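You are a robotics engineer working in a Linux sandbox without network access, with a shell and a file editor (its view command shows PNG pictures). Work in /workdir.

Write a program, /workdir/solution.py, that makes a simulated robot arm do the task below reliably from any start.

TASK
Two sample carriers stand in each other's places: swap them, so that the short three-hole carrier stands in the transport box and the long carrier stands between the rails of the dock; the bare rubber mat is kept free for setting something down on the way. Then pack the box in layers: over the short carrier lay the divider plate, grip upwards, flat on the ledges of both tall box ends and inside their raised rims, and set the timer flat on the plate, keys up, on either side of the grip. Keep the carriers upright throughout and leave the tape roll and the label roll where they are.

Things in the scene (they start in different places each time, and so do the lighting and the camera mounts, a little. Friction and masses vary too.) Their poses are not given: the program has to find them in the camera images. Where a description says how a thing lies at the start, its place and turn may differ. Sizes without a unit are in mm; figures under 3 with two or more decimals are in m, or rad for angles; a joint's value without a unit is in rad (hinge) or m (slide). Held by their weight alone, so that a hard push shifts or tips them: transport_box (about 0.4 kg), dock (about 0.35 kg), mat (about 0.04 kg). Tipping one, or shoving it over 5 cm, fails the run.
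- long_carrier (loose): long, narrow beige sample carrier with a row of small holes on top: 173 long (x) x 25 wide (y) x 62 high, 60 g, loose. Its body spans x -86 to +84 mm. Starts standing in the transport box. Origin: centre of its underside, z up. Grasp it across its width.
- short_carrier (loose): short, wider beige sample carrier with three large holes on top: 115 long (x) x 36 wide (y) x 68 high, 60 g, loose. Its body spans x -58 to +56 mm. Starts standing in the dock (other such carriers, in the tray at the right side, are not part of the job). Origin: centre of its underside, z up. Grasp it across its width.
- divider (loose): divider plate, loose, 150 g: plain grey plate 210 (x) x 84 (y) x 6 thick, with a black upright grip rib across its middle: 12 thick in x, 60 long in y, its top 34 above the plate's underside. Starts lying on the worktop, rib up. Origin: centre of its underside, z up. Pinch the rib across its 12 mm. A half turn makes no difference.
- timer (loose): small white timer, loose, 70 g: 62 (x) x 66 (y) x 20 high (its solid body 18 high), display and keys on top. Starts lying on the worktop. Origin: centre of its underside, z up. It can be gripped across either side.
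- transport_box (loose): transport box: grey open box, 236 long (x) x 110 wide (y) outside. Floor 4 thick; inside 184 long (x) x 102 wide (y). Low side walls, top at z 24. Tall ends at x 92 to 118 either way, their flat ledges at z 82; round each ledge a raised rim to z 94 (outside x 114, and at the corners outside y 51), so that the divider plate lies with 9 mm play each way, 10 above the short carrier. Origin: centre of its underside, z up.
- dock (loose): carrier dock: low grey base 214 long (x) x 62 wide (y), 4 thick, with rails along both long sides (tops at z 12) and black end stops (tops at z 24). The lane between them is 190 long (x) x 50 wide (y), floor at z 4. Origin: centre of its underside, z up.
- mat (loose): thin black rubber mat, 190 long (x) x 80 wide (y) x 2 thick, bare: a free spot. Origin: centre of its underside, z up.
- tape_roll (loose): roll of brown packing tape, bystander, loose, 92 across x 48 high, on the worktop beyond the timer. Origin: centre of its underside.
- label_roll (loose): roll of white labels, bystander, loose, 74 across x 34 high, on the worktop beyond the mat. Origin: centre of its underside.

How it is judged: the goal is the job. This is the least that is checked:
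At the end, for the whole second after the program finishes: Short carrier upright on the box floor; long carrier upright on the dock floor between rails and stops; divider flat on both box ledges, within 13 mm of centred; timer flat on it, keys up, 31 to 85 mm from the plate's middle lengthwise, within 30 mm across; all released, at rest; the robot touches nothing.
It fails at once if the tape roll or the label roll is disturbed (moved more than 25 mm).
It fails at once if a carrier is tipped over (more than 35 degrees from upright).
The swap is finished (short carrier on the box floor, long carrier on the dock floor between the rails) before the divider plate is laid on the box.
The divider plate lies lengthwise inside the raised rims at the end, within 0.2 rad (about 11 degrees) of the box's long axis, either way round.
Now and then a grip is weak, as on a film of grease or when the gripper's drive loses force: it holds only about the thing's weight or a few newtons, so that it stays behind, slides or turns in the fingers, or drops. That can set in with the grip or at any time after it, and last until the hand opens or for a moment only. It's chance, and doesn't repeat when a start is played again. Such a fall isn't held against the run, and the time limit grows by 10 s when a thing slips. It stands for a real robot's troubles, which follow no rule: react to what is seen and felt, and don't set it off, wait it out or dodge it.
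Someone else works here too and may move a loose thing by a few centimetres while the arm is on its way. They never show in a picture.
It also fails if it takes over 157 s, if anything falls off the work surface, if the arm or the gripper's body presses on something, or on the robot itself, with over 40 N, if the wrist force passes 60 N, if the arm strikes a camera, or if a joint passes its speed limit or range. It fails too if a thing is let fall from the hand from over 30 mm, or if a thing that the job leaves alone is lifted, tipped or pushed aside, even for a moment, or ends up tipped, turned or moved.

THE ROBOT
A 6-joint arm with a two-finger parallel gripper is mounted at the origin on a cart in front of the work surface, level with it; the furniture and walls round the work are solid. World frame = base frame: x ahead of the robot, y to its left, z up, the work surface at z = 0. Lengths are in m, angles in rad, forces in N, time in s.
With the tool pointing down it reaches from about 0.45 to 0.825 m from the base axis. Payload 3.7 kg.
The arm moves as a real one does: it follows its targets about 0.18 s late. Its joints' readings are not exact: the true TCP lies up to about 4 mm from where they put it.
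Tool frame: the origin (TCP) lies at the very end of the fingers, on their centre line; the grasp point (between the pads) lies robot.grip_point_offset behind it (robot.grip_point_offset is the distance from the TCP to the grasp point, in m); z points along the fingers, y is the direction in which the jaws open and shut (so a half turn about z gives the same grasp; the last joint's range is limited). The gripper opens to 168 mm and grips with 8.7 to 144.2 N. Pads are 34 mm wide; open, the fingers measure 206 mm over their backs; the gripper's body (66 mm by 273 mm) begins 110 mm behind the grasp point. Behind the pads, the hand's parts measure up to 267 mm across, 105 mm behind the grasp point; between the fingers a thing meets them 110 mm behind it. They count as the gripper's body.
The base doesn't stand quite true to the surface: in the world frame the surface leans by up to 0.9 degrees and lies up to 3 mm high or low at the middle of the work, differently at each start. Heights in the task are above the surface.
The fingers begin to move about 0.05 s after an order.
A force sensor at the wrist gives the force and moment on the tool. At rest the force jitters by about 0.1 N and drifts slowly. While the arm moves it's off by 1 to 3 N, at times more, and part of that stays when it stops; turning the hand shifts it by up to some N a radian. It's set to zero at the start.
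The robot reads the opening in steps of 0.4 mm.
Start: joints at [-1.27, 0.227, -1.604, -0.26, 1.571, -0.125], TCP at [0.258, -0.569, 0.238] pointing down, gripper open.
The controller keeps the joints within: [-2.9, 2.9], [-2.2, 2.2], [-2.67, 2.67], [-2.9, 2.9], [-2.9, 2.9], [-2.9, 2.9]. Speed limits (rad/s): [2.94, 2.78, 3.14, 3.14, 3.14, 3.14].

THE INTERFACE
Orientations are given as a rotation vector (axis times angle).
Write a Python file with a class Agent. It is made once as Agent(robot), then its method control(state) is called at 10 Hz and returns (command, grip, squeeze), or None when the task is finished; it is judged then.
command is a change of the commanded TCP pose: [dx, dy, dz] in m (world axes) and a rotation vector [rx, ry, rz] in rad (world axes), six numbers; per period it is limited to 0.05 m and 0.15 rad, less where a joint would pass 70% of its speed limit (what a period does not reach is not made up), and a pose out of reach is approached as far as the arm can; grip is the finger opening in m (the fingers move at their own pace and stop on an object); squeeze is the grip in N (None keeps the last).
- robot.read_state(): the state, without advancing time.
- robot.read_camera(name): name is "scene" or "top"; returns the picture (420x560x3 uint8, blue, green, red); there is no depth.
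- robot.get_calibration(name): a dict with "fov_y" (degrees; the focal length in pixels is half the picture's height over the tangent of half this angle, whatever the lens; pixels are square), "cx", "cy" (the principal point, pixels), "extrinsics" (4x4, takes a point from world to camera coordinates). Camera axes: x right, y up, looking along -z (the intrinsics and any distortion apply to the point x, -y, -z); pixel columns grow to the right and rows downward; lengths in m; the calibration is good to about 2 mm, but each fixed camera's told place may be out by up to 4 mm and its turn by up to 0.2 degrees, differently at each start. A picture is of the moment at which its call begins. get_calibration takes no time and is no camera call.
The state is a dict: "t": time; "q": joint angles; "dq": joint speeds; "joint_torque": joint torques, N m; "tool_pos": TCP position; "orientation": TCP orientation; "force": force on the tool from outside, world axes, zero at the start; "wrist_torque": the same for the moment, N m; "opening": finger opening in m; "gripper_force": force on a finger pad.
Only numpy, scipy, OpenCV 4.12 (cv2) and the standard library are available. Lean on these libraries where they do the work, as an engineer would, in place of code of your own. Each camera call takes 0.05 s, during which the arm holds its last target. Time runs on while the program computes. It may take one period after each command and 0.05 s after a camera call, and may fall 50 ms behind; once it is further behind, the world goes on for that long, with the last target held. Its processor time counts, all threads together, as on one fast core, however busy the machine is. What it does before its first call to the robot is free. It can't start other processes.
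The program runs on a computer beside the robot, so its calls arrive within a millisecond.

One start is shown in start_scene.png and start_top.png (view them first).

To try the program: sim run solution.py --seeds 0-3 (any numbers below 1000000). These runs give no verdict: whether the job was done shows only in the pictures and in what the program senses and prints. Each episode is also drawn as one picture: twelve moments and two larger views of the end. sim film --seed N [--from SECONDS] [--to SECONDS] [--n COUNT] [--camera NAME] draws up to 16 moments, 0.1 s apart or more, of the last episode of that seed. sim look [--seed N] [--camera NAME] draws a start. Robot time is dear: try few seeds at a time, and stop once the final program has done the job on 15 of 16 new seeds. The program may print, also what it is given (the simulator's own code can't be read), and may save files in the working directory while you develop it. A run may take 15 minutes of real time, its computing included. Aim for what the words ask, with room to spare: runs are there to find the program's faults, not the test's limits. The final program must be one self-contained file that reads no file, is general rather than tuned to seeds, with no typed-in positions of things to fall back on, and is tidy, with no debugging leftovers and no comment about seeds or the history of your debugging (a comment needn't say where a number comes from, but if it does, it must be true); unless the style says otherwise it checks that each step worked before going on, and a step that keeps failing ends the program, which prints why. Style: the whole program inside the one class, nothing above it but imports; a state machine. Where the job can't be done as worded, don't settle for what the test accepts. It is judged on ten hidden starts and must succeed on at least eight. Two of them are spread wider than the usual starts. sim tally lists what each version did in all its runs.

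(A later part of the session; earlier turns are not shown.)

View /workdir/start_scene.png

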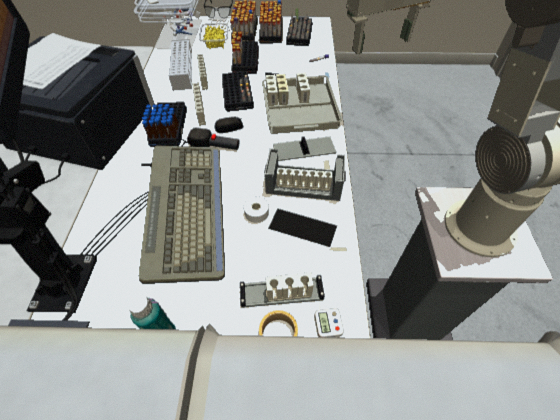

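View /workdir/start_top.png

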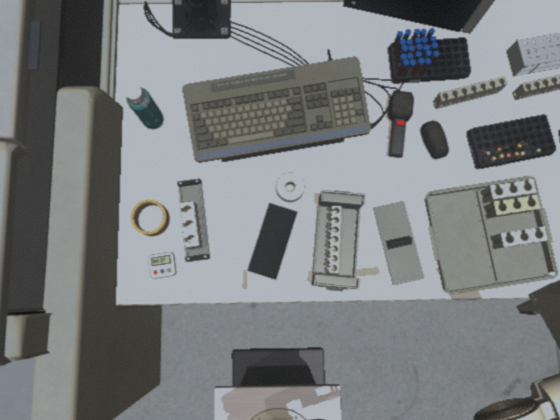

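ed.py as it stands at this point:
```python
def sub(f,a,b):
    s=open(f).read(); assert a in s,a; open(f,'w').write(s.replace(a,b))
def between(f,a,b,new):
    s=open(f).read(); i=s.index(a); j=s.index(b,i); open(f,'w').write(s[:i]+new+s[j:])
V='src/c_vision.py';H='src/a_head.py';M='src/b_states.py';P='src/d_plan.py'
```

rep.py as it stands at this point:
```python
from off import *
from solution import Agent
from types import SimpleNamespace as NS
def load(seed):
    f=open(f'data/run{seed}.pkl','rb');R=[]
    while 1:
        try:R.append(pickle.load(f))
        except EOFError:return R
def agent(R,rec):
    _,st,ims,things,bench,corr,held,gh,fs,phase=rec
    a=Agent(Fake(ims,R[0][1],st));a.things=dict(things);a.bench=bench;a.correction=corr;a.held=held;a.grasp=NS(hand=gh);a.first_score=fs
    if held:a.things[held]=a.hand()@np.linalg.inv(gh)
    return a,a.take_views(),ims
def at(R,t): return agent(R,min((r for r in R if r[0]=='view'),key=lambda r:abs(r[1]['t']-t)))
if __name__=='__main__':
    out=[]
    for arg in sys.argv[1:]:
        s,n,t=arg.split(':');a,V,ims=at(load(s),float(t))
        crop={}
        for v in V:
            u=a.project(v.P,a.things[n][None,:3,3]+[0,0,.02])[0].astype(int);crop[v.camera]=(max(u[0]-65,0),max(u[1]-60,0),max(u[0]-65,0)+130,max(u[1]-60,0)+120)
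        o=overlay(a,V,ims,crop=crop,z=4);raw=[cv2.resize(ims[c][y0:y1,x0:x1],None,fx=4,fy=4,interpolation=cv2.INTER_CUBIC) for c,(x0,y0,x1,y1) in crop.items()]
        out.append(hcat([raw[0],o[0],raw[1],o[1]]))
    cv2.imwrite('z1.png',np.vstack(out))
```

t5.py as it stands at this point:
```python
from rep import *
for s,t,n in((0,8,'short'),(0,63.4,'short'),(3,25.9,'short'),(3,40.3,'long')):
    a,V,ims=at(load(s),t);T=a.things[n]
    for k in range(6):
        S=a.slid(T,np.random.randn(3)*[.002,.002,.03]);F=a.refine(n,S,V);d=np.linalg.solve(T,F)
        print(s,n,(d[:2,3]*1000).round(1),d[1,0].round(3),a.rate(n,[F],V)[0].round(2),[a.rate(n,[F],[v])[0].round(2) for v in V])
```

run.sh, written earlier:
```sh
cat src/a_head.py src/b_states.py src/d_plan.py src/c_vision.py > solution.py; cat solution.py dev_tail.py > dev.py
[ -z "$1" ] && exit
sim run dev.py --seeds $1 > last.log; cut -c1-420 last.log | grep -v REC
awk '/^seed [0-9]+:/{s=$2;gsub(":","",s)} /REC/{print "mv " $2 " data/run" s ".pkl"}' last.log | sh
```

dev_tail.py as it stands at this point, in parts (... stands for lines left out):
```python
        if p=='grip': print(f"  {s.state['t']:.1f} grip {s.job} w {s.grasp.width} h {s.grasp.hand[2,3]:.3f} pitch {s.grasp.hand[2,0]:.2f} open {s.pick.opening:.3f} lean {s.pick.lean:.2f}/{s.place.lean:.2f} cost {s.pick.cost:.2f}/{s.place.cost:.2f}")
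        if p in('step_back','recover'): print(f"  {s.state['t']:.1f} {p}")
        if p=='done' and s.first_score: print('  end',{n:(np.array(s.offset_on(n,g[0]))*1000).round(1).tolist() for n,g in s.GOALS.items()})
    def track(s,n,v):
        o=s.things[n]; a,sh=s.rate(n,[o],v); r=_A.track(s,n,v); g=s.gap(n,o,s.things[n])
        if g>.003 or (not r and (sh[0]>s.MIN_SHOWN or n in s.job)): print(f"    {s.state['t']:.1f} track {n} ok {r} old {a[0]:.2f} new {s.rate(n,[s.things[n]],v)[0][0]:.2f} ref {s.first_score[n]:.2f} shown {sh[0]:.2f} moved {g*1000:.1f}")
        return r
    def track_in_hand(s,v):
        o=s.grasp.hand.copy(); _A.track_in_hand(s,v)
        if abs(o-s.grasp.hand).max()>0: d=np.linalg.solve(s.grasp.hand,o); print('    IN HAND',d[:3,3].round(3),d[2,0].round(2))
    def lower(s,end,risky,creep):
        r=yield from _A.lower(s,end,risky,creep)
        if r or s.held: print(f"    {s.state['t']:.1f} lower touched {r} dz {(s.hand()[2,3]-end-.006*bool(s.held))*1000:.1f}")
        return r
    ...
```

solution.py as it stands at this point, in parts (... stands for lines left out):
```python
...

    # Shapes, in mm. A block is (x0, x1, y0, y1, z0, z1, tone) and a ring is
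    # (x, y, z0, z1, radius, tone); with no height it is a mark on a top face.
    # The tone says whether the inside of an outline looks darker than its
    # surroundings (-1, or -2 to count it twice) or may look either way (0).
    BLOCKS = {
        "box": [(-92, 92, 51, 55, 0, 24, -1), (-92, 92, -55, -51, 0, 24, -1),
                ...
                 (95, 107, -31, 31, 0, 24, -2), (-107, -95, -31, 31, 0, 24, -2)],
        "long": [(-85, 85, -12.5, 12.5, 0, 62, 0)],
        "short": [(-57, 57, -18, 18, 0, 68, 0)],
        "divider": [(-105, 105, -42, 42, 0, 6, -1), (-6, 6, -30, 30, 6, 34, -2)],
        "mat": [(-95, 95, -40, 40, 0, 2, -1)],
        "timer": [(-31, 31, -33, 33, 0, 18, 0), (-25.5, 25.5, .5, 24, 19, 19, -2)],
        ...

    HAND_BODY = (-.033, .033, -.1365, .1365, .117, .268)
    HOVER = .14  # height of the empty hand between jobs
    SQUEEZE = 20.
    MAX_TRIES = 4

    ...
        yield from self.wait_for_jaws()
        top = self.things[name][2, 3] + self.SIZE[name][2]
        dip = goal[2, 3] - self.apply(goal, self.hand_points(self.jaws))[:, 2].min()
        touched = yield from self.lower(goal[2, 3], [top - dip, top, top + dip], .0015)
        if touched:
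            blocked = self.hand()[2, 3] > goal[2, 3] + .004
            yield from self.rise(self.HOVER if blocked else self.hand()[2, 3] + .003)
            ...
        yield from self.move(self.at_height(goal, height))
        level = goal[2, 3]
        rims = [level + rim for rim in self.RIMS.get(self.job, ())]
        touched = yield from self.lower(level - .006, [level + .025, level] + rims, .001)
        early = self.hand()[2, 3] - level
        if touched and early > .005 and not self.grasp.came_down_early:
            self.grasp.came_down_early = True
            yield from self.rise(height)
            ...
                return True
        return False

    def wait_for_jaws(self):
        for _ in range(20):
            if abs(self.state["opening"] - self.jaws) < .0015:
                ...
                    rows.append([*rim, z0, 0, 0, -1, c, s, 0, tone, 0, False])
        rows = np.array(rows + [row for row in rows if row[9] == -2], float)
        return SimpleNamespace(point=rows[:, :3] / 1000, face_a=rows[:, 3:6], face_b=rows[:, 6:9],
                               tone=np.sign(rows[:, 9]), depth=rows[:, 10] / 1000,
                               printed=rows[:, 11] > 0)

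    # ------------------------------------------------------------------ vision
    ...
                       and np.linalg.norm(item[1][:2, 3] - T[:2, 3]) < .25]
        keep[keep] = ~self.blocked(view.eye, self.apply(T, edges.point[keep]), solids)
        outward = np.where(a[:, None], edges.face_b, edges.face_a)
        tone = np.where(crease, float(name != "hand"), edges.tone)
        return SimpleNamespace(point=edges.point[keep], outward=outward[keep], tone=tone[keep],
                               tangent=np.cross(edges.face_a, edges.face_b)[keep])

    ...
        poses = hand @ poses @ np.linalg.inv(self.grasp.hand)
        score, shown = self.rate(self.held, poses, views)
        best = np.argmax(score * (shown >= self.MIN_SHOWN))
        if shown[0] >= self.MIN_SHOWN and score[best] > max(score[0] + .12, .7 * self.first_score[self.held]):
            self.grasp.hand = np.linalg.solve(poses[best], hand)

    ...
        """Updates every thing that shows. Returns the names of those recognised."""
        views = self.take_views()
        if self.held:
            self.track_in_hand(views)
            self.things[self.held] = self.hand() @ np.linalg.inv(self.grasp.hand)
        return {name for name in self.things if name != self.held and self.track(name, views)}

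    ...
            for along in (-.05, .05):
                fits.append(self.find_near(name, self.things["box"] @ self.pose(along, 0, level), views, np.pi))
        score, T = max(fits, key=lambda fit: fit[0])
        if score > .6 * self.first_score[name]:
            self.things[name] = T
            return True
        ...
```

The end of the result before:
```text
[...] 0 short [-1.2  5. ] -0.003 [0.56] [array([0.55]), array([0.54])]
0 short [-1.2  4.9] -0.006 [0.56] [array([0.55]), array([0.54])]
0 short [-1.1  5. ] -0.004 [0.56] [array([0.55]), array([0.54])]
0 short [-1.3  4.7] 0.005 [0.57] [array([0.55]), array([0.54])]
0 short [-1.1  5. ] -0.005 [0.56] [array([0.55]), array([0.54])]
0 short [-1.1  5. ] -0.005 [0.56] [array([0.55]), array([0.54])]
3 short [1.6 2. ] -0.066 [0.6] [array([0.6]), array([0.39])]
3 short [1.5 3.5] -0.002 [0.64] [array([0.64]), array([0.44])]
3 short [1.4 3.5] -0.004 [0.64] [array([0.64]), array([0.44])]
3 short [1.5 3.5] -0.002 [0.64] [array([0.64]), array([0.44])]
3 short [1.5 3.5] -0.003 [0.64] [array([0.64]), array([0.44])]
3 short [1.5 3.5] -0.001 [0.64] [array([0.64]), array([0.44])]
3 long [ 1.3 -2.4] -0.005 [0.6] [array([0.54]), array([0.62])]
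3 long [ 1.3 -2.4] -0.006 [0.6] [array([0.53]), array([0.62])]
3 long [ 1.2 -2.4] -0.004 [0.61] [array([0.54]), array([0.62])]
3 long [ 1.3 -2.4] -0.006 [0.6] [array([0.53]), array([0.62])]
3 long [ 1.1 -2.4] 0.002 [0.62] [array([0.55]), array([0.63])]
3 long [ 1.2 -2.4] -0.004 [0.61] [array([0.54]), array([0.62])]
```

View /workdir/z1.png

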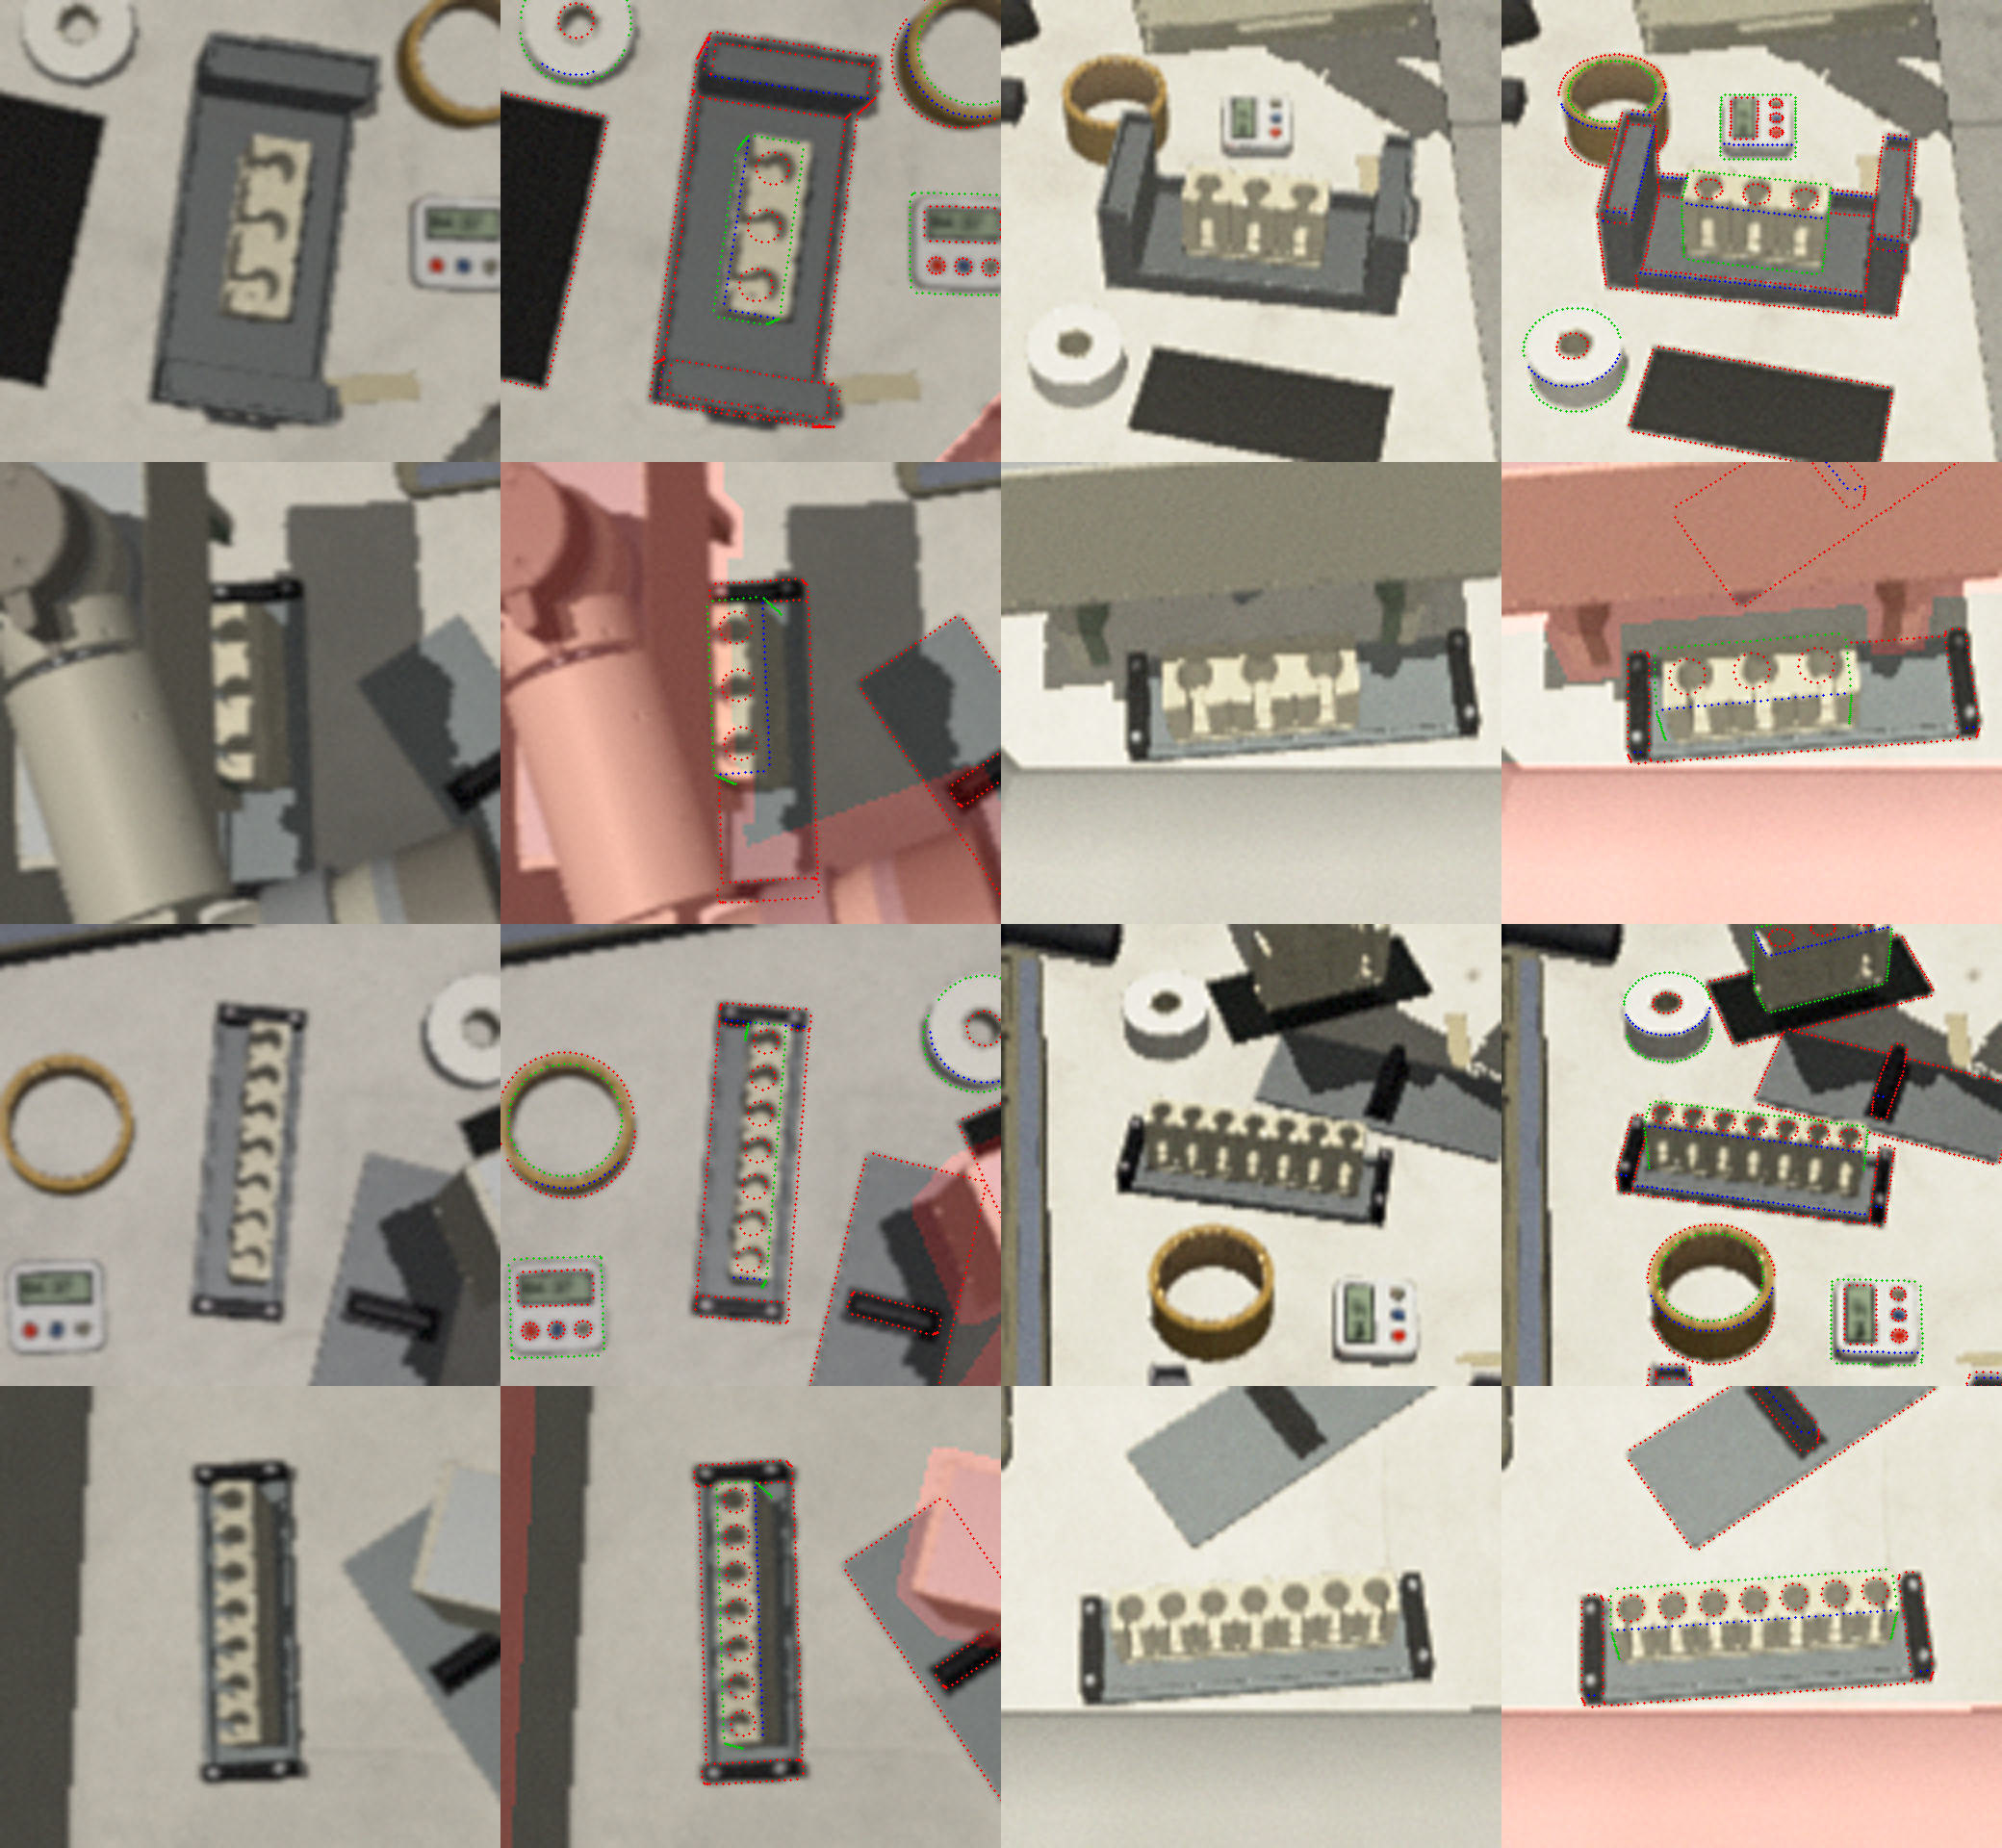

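```bash
cd /workdir; export OMP_NUM_THREADS=1 OPENBLAS_NUM_THREADS=1
python3 - <<'E'
from ed import *
sub(H,'SQUEEZE = 20.','SQUEEZE = 13.\n    CREEP = .0007  # descent per period where a touch is possible')
sub(H,'(-6, 6, -30, 30, 6, 34, -2)','(-7, 7, -30, 30, 6, 34, -2)')
sub(H,'''    # The tone says whether the inside of an outline looks darker than its
    # surroundings (-1, or -2 to count it twice) or may look either way (0).''','''    # The tone says how the inside of an outline looks: darker than the bench
    # (-1), darker than anything round it, which counts twice (-2), or either way (0).''')
sub(V,"tone=np.sign(rows[:, 9]), depth=rows[:, 10] / 1000,\n                               printed","tone=rows[:, 9], depth=rows[:, 10] / 1000, printed")
sub(V,'''        tone = np.where(crease, float(name != "hand"), edges.tone)
''','''        off_bench = (T[2, 3] > .04) & (edges.tone == -1) & ~edges.printed
        tone = np.where(crease, float(name != "hand"), np.sign(edges.tone) * ~off_bench)
''')
between(V,'    def track(','    def track_in_hand','''    def convincing(self, name, score):
        return score > .7 * min(self.first_score[name], .6)

    def track(self, name, views):
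        """Follows a thing that may have been moved. Returns whether its place is now sure.

        A partly hidden or shaded thing can confirm its old place, but only a
        clear sight of it gives it a new one."""
        old = self.things[name]
        (old_score,), (shown,) = self.rate(name, [old], views)
        if shown < self.MIN_SHOWN:
            return False
        score, T = self.find_near(name, old, views)
        (_,), (shown,) = self.rate(name, [T], views)
        stayed = self.gap(name, old, T) < .008
        if shown > .8 and self.convincing(name, score) and score > old_score + (.03 if stayed else .08):
            self.things[name] = T
            return True
        return score > .2 if stayed else old_score > max(.2, score - .05)

''')
sub(V,'score[best] > max(score[0] + .12, .7 * self.first_score[self.held])','score[best] > score[0] + .15 and self.convincing(self.held, score[best])')
sub(V,'''            self.track_in_hand(views)
''','''            if self.grasp.came_down_early:
                self.track_in_hand(views)
''')
sub(V,'score > .6 * self.first_score[name]','self.convincing(name, score)')
s=open(M).read()
import re
s=re.sub(r'.*self\.measured.*\n','',s); open(M,'w').write(s)
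between(M,'    def lower(','    def wait_for_jaws','''    def lower(self, end, risky):
        """Goes straight down, creeping past the risky heights. Returns whether it touched."""
        yield from self.move(self.at_height(self.target(), min(self.target()[2, 3], max(risky) + .007)), .25)
        yield from self.wait(3)
        rest = self.state["force"][2]
        z = self.target()[2, 3]
        last_periods = 3
        while last_periods:
            free = min([z - height - .005 for height in risky if z > height - .003], default=1)
            z = max(end, z - np.clip(free / 2, self.CREEP, .004))
            last_periods -= z == end
            yield self.at_height(self.target(), z)
            if self.state["force"][2] - rest > 3:
                yield self.at_height(self.target(), self.hand()[2, 3])
                yield from self.wait(2)
                return True
        return False

''')
sub(M,'''        touched = yield from self.lower(goal[2, 3], [top - dip, top, top + dip], .0015)
''','''        risky = [top - dip, top, top + dip]
        if goal[2, 3] - dip < self.things[name][2, 3] + .015:
            risky.append(goal[2, 3] - .002)
        touched = yield from self.lower(goal[2, 3], risky)
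''')
sub(M,'''self.lower(level - .006, [level + .025, level] + rims, .001)''','''self.lower(level - .006, [level - .003, level] + rims, level + .03)''')
sub(M,'self.lower(goal[2, 3], risky)','self.lower(goal[2, 3], risky, max(risky) + .007)')
sub(M,'''    def lower(self, end, risky):
        """Goes straight down, creeping past the risky heights. Returns whether it touched."""
        yield from self.move(self.at_height(self.target(), min(self.target()[2, 3], max(risky) + .007)), .25)''','''    def lower(self, end, risky, feel_from):
        """Goes straight down, creeping past the risky heights. Returns whether it touched."""
        yield from self.move(self.at_height(self.target(), min(self.target()[2, 3], feel_from)), .25)''')
sub(M,'early > .005 and','early > .0055 and')
sub('dev_tail.py','(s,end,risky,creep)','(s,end,risky,creep)')
sub('dev_tail.py',"moved {g*1000:.1f}\")","moved {g*1000:.1f} {((s.things[n]-o)[:2,3]*1000).round(1)}\")")
sub('dev_tail.py',"g>.003","g>.002")
E
sh run.sh; cat > t5.py <<'E'
from rep import *
np.set_printoptions(precision=2,suppress=True,linewidth=160)
for s in sys.argv[1:]:
  R=load(s)
  for rec in R:
    if rec[0]=='view' and rec[8]:
        a,V,ims=agent(R,rec);o=f"{s} {rec[1]['t']:.1f} {rec[9]:9}"
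        for n in('short','long','divider','timer','box','dock'):
            if n==a.held: continue
            T=a.things[n];sc,sh=a.rate(n,[T],V);r=a.track(n,V);d=(a.things[n]-T)[:2,3]*1000
            o+=f" | {n[:3]} {'Y' if r else '-'} {sc[0]:.2f} {sh[0]:.1f}"+(f" {d.round(1)}{a.rate(n,[a.things[n]],V)[0][0]:.2f}" if d.any() else '')
        print(o)
E
python3 t5.py 0 3 | cut -c1-260;  python3 rep.py 0:short:0 0:short:6
```

View /workdir/z1.png

```text
0 8.0 approach  | sho Y 0.25 1.2 [-4.9 -0.5]0.47 | lon Y 0.59 1.1 | div Y 0.77 0.6 | tim Y 0.77 2.1 | box Y 0.59 1.0 | doc Y 0.60 1.0
0 14.5 carry     | lon Y 0.60 1.2 | div Y 0.86 1.8 | tim Y 0.72 1.0 | box Y 0.58 1.0 | doc Y 0.74 1.7
0 19.6 set_down  | sho Y 0.60 1.0 | lon Y 0.56 1.1 | div Y 0.86 1.8 | tim Y 0.72 1.0 | box Y 0.62 1.0 | doc Y 0.74 1.7
0 22.5 approach  | sho Y 0.67 1.6 | lon Y 0.48 1.0 | div Y 0.85 1.9 | tim - 0.11 0.1 | box Y 0.57 0.9 | doc Y 0.74 1.7
0 29.5 carry     | sho Y 0.63 1.1 [0.6 0.7]0.67 | div Y 0.85 0.8 | tim Y 0.72 1.0 | box Y 0.59 0.9 | doc Y 0.58 0.7
0 36.5 set_down  | sho Y 0.63 1.1 [0.5 0.6]0.67 | lon Y 0.54 0.4 | div Y 0.83 0.8 | tim Y 0.72 1.0 | box Y 0.58 0.8 | doc Y 0.55 0.7
0 38.4 approach  | sho Y 0.61 0.6 | lon Y 0.57 1.6 [-0.4  1.6]0.71 | div Y 0.83 1.5 | tim Y 0.72 1.0 | box Y 0.60 1.3 | doc Y 0.74 1.5
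0 44.6 carry     | lon Y 0.70 1.6 | div Y 0.85 1.9 | tim - 0.07 0.1 | box Y 0.61 1.1 | doc Y 0.74 1.5
0 50.0 set_down  | sho Y 0.38 0.8 | lon Y 0.71 1.6 | div Y 0.85 1.9 | tim - 0.28 0.1 | box Y 0.59 0.9 | doc Y 0.74 1.5
0 52.1 approach  | sho Y 0.46 1.0 [ 2.7 -2.8]0.55 | lon Y 0.70 1.4 | div Y 0.78 0.9 | tim Y 0.72 1.0 | box Y 0.57 0.9 | doc Y 0.70 1.1
0 58.6 carry     | sho Y 0.36 0.6 | lon Y 0.70 1.6 | tim Y 0.67 0.6 | box Y 0.51 0.8 | doc Y 0.74 1.5
0 63.4 step_back | sho Y 0.35 2.0 [ 0.3 -5.1]0.56 | lon Y 0.71 1.6 | tim Y 0.78 2.1 | box Y 0.63 1.6 | doc Y 0.74 1.5
0 65.5 carry     | sho Y 0.24 0.5 | lon Y 0.70 1.6 | tim Y 0.72 1.0 | box Y 0.47 1.0 | doc Y 0.74 1.5
0 70.7 set_down  | sho Y 0.66 0.3 | lon Y 0.70 1.6 | div Y 0.54 1.0 [2.7 7.2]0.69 | tim Y 0.72 1.0 | box Y 0.44 0.9 [-1.   1.6]0.53 | doc Y 0.74 1.5
0 72.3 approach  | sho Y 0.59 0.3 | lon Y 0.70 1.6 | div Y 0.56 1.7 [2.8 7.3]0.78 | tim Y 0.66 1.4 | box Y 0.45 1.4 [-0.9  1.1]0.52 | doc Y 0.74 1.5
0 74.2 step_back | sho Y 0.59 0.3 | lon Y 0.71 1.6 | div Y 0.55 1.7 [2.8 7.3]0.78 | tim Y 0.74 1.9 | box Y 0.46 1.4 [-0.9  1.1]0.52 | doc Y 0.74 1.5
0 74.2 step_back | sho Y 0.58 0.3 | lon Y 0.71 1.6 | div Y 0.56 1.7 [2.8 7.3]0.78 | tim Y 0.74 1.9 | box Y 0.46 1.4 [-1.7  2.4]0.54 | doc Y 0.74 1.5
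0 75.5 step_back | sho Y 0.59 0.3 | lon Y 0.70 1.6 | div Y 0.56 1.7 [2.8 7.3]0.78 | tim Y 0.74 1.9 | box Y 0.46 1.4 [-0.8  1.1]0.53 | doc Y 0.74 1.5
0 75.5 step_back | sho Y 0.59 0.3 | lon Y 0.70 1.6 | div Y 0.56 1.7 [2.8 7.3]0.78 | tim Y 0.74 1.9 | box Y 0.46 1.4 [-1.8  2.4]0.55 | doc Y 0.74 1.5
0 77.1 step_back | sho Y 0.59 0.3 | lon Y 0.71 1.6 | div Y 0.56 1.7 [2.7 7.3]0.78 | tim Y 0.74 1.9 | box Y 0.46 1.4 [-1.5  2.3]0.54 | doc Y 0.74 1.5
0 77.1 step_back | sho Y 0.59 0.3 | lon Y 0.70 1.6 | div Y 0.56 1.7 [2.7 7.3]0.78 | tim Y 0.74 1.9 | box Y 0.46 1.4 [-0.8  1.1]0.53 | doc Y 0.74 1.5
0 81.0 approach  | sho - -0.00 1.0 | lon Y 0.70 1.6 | div Y 0.43 0.9 | tim Y 0.72 1.0 | box Y 0.48 1.1 [-1.   0.9]0.51 | doc Y 0.74 1.5
0 83.1 step_back | sho - 0.07 2.0 | lon Y 0.70 1.6 | div Y 0.48 1.8 | tim Y 0.61 1.9 | box Y 0.38 1.6 [-1.   1.1]0.44 | doc Y 0.74 1.5
0 85.2 approach  | sho - 0.01 1.1 | lon Y 0.70 1.6 | div Y 0.47 0.9 | tim Y 0.72 1.0 | box Y 0.49 1.1 | doc Y 0.74 1.5
0 92.1 step_back | sho - 0.06 2.0 | lon Y 0.70 1.6 | div Y 0.49 1.8 | tim Y 0.56 1.8 | box Y 0.38 1.6 [-1.   1.1]0.44 | doc Y 0.74 1.5
0 92.1 step_back | sho - 0.06 2.0 | lon Y 0.71 1.6 | div Y 0.49 1.8 | tim Y 0.57 1.8 | box Y 0.38 1.6 [-1.   1.1]0.44 | doc Y 0.74 1.5
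0 93.7 step_back | sho - 0.06 2.0 | lon Y 0.70 1.6 | div Y 0.50 1.8 | tim Y 0.58 1.8 | box Y 0.39 1.6 [-0.9  1.1]0.44 | doc Y 0.74 1.5
0 93.7 step_back | sho - 0.07 2.0 | lon Y 0.71 1.6 | div Y 0.51 1.8 | tim Y 0.58 1.8 | box Y 0.39 1.6 [-1.   1.1]0.44 | doc Y 0.74 1.5
0 95.3 step_back | sho - 0.07 2.0 | lon Y 0.70 1.6 | div Y 0.51 1.8 | tim Y 0.58 1.8 | box Y 0.38 1.6 [-0.9  1.1]0.44 | doc Y 0.74 1.5
0 95.3 step_back | sho - 0.07 2.0 | lon Y 0.70 1.6 | div Y 0.51 1.8 | tim Y 0.58 1.8 | box Y 0.38 1.6 [-1.   1.1]0.44 | doc Y 0.74 1.5
3 7.5 approach  | sho Y 0.30 0.6 | lon Y 0.67 2.0 | div Y 0.89 1.2 | tim Y 0.75 2.0 | box Y 0.70 1.7 | doc Y 0.63 1.0 [-0.5 -2.2]0.73
3 9.5 step_back | sho Y 0.60 1.4 | lon Y 0.67 2.0 | div Y 0.82 1.7 | tim Y 0.74 2.1 | box Y 0.70 1.7 | doc Y 0.74 1.9
3 11.5 approach  | sho Y 0.33 0.6 | lon Y 0.67 2.0 | div Y 0.89 1.2 | tim Y 0.75 2.1 | box Y 0.70 1.7 | doc Y 0.74 1.0
3 18.0 carry     | lon Y 0.67 2.0 | div Y 0.87 1.6 | tim Y 0.75 2.1 | box Y 0.70 1.7 | doc Y 0.76 2.0
3 23.3 set_down  | sho Y 0.48 0.8 [ 1.3 -4.2]0.52 | lon Y 0.67 2.0 | div Y 0.87 1.6 | tim Y 0.74 2.1 | box Y 0.70 1.7 | doc Y 0.76 2.0
3 25.9 approach  | sho Y 0.57 1.1 [-0.  -3.8]0.64 | lon Y 0.52 0.6 | div Y 0.89 1.0 | tim Y 0.60 0.9 | box Y 0.59 1.1 [-0.4  0.3]0.62 | doc Y 0.70 1.5
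3 32.3 carry     | sho Y 0.65 1.3 | div Y 0.89 1.2 | tim Y 0.75 2.1 | box Y 0.72 1.8 | doc Y 0.65 1.1
3 38.5 set_down  | sho Y 0.65 1.3 | lon Y 0.25 0.6 | div Y 0.84 1.2 | tim Y 0.75 2.1 | box Y 0.72 1.8 | doc Y 0.61 0.9
3 40.3 approach  | sho Y 0.54 0.9 | lon Y 0.42 1.4 [ 1.1 -2.6]0.61 | div Y 0.87 1.6 | tim Y 0.75 2.1 | box Y 0.72 1.8 | doc Y 0.80 1.8
3 47.6 carry     | lon Y 0.60 1.1 | div Y 0.89 1.0 | tim Y 0.53 1.0 | box Y 0.56 1.1 | doc Y 0.75 1.3
3 52.8 set_down  | sho Y 0.36 0.4 | lon Y 0.59 1.0 | div Y 0.88 0.9 | tim Y 0.61 0.9 | box Y 0.58 1.1 | doc Y 0.75 1.3
3 55.2 approach  | sho Y 0.65 1.9 | lon Y 0.61 1.4 | div Y 0.84 1.1 | tim Y 0.74 2.1 | box Y 0.71 1.8 | doc Y 0.80 1.8
3 61.9 carry     | sho Y 0.66 0.3 | lon Y 0.54 0.6 | tim Y 0.65 1.0 | box Y 0.44 0.9 [-0.3  0.5]0.49 | doc Y 0.76 0.9 [0.6 2.6]0.80
3 67.0 set_down  | sho - 0.55 0.2 | lon Y 0.54 0.6 | div Y 0.54 1.1 | tim Y 0.65 1.0 | box Y 0.42 0.9 | doc Y 0.76 0.9 [0.6 2.6]0.80
3 68.6 approach  | sho - 0.55 0.2 | lon Y 0.51 0.7 | div Y 0.71 1.6 | tim Y 0.65 1.1 | box Y 0.52 1.0 [-0.6  0.7]0.58 | doc Y 0.79 1.7
3 70.6 step_back | sho - 0.55 0.2 | lon Y 0.62 1.4 | div Y 0.72 1.8 | tim Y 0.74 2.1 | box Y 0.54 1.3 | doc Y 0.80 1.8
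3 70.6 step_back | sho - 0.56 0.2 | lon Y 0.62 1.4 | div Y 0.72 1.8 | tim Y 0.75 2.1 | box Y 0.54 1.3 | doc Y 0.80 1.8
3 72.1 step_back | sho - 0.55 0.2 | lon Y 0.62 1.4 | div Y 0.72 1.8 | tim Y 0.75 2.1 | box Y 0.54 1.3 | doc Y 0.80 1.8
3 72.1 step_back | sho - 0.55 0.2 | lon Y 0.62 1.4 | div Y 0.72 1.8 | tim Y 0.75 2.1 | box Y 0.54 1.3 | doc Y 0.80 1.8
3 73.5 step_back | sho - 0.56 0.2 | lon Y 0.62 1.4 | div Y 0.72 1.8 | tim Y 0.75 2.1 | box Y 0.54 1.3 | doc Y 0.80 1.8
3 73.5 step_back | sho - 0.55 0.2 | lon Y 0.62 1.4 | div Y 0.72 1.8 | tim Y 0.74 2.1 | box Y 0.54 1.3 | doc Y 0.80 1.8
3 75.2 step_back | sho - 0.55 0.2 | lon Y 0.62 1.4 | div Y 0.72 1.8 | tim Y 0.74 2.1 | box Y 0.54 1.3 | doc Y 0.80 1.8
3 75.2 step_back | sho - 0.54 0.2 | lon Y 0.62 1.4 | div Y 0.72 1.8 | tim Y 0.75 2.1 | box Y 0.54 1.3 | doc Y 0.80 1.8
3 76.9 step_back | sho - 0.56 0.2 | lon Y 0.62 1.4 | div Y 0.72 1.8 | tim Y 0.75 2.1 | box Y 0.54 1.3 | doc Y 0.80 1.8
3 76.9 step_back | sho - 0.54 0.2 | lon Y 0.62 1.4 | div Y 0.72 1.8 | tim Y 0.75 2.1 | box Y 0.54 1.3 | doc Y 0.80 1.8
Traceback (most recent call last):
  File "/workdir/rep.py", line 21, in <module>
    u=a.project(v.P,a.things[n][None,:3,3]+[0,0,.02])[0].astype(int);crop[v.camera]=(max(u[0]-65,0),max(u[1]-60,0),max(u[0]-65,0)+130,max(u[1]-60,0)+120)
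                    ~~~~~~~~^^^
KeyError: 'short'
```

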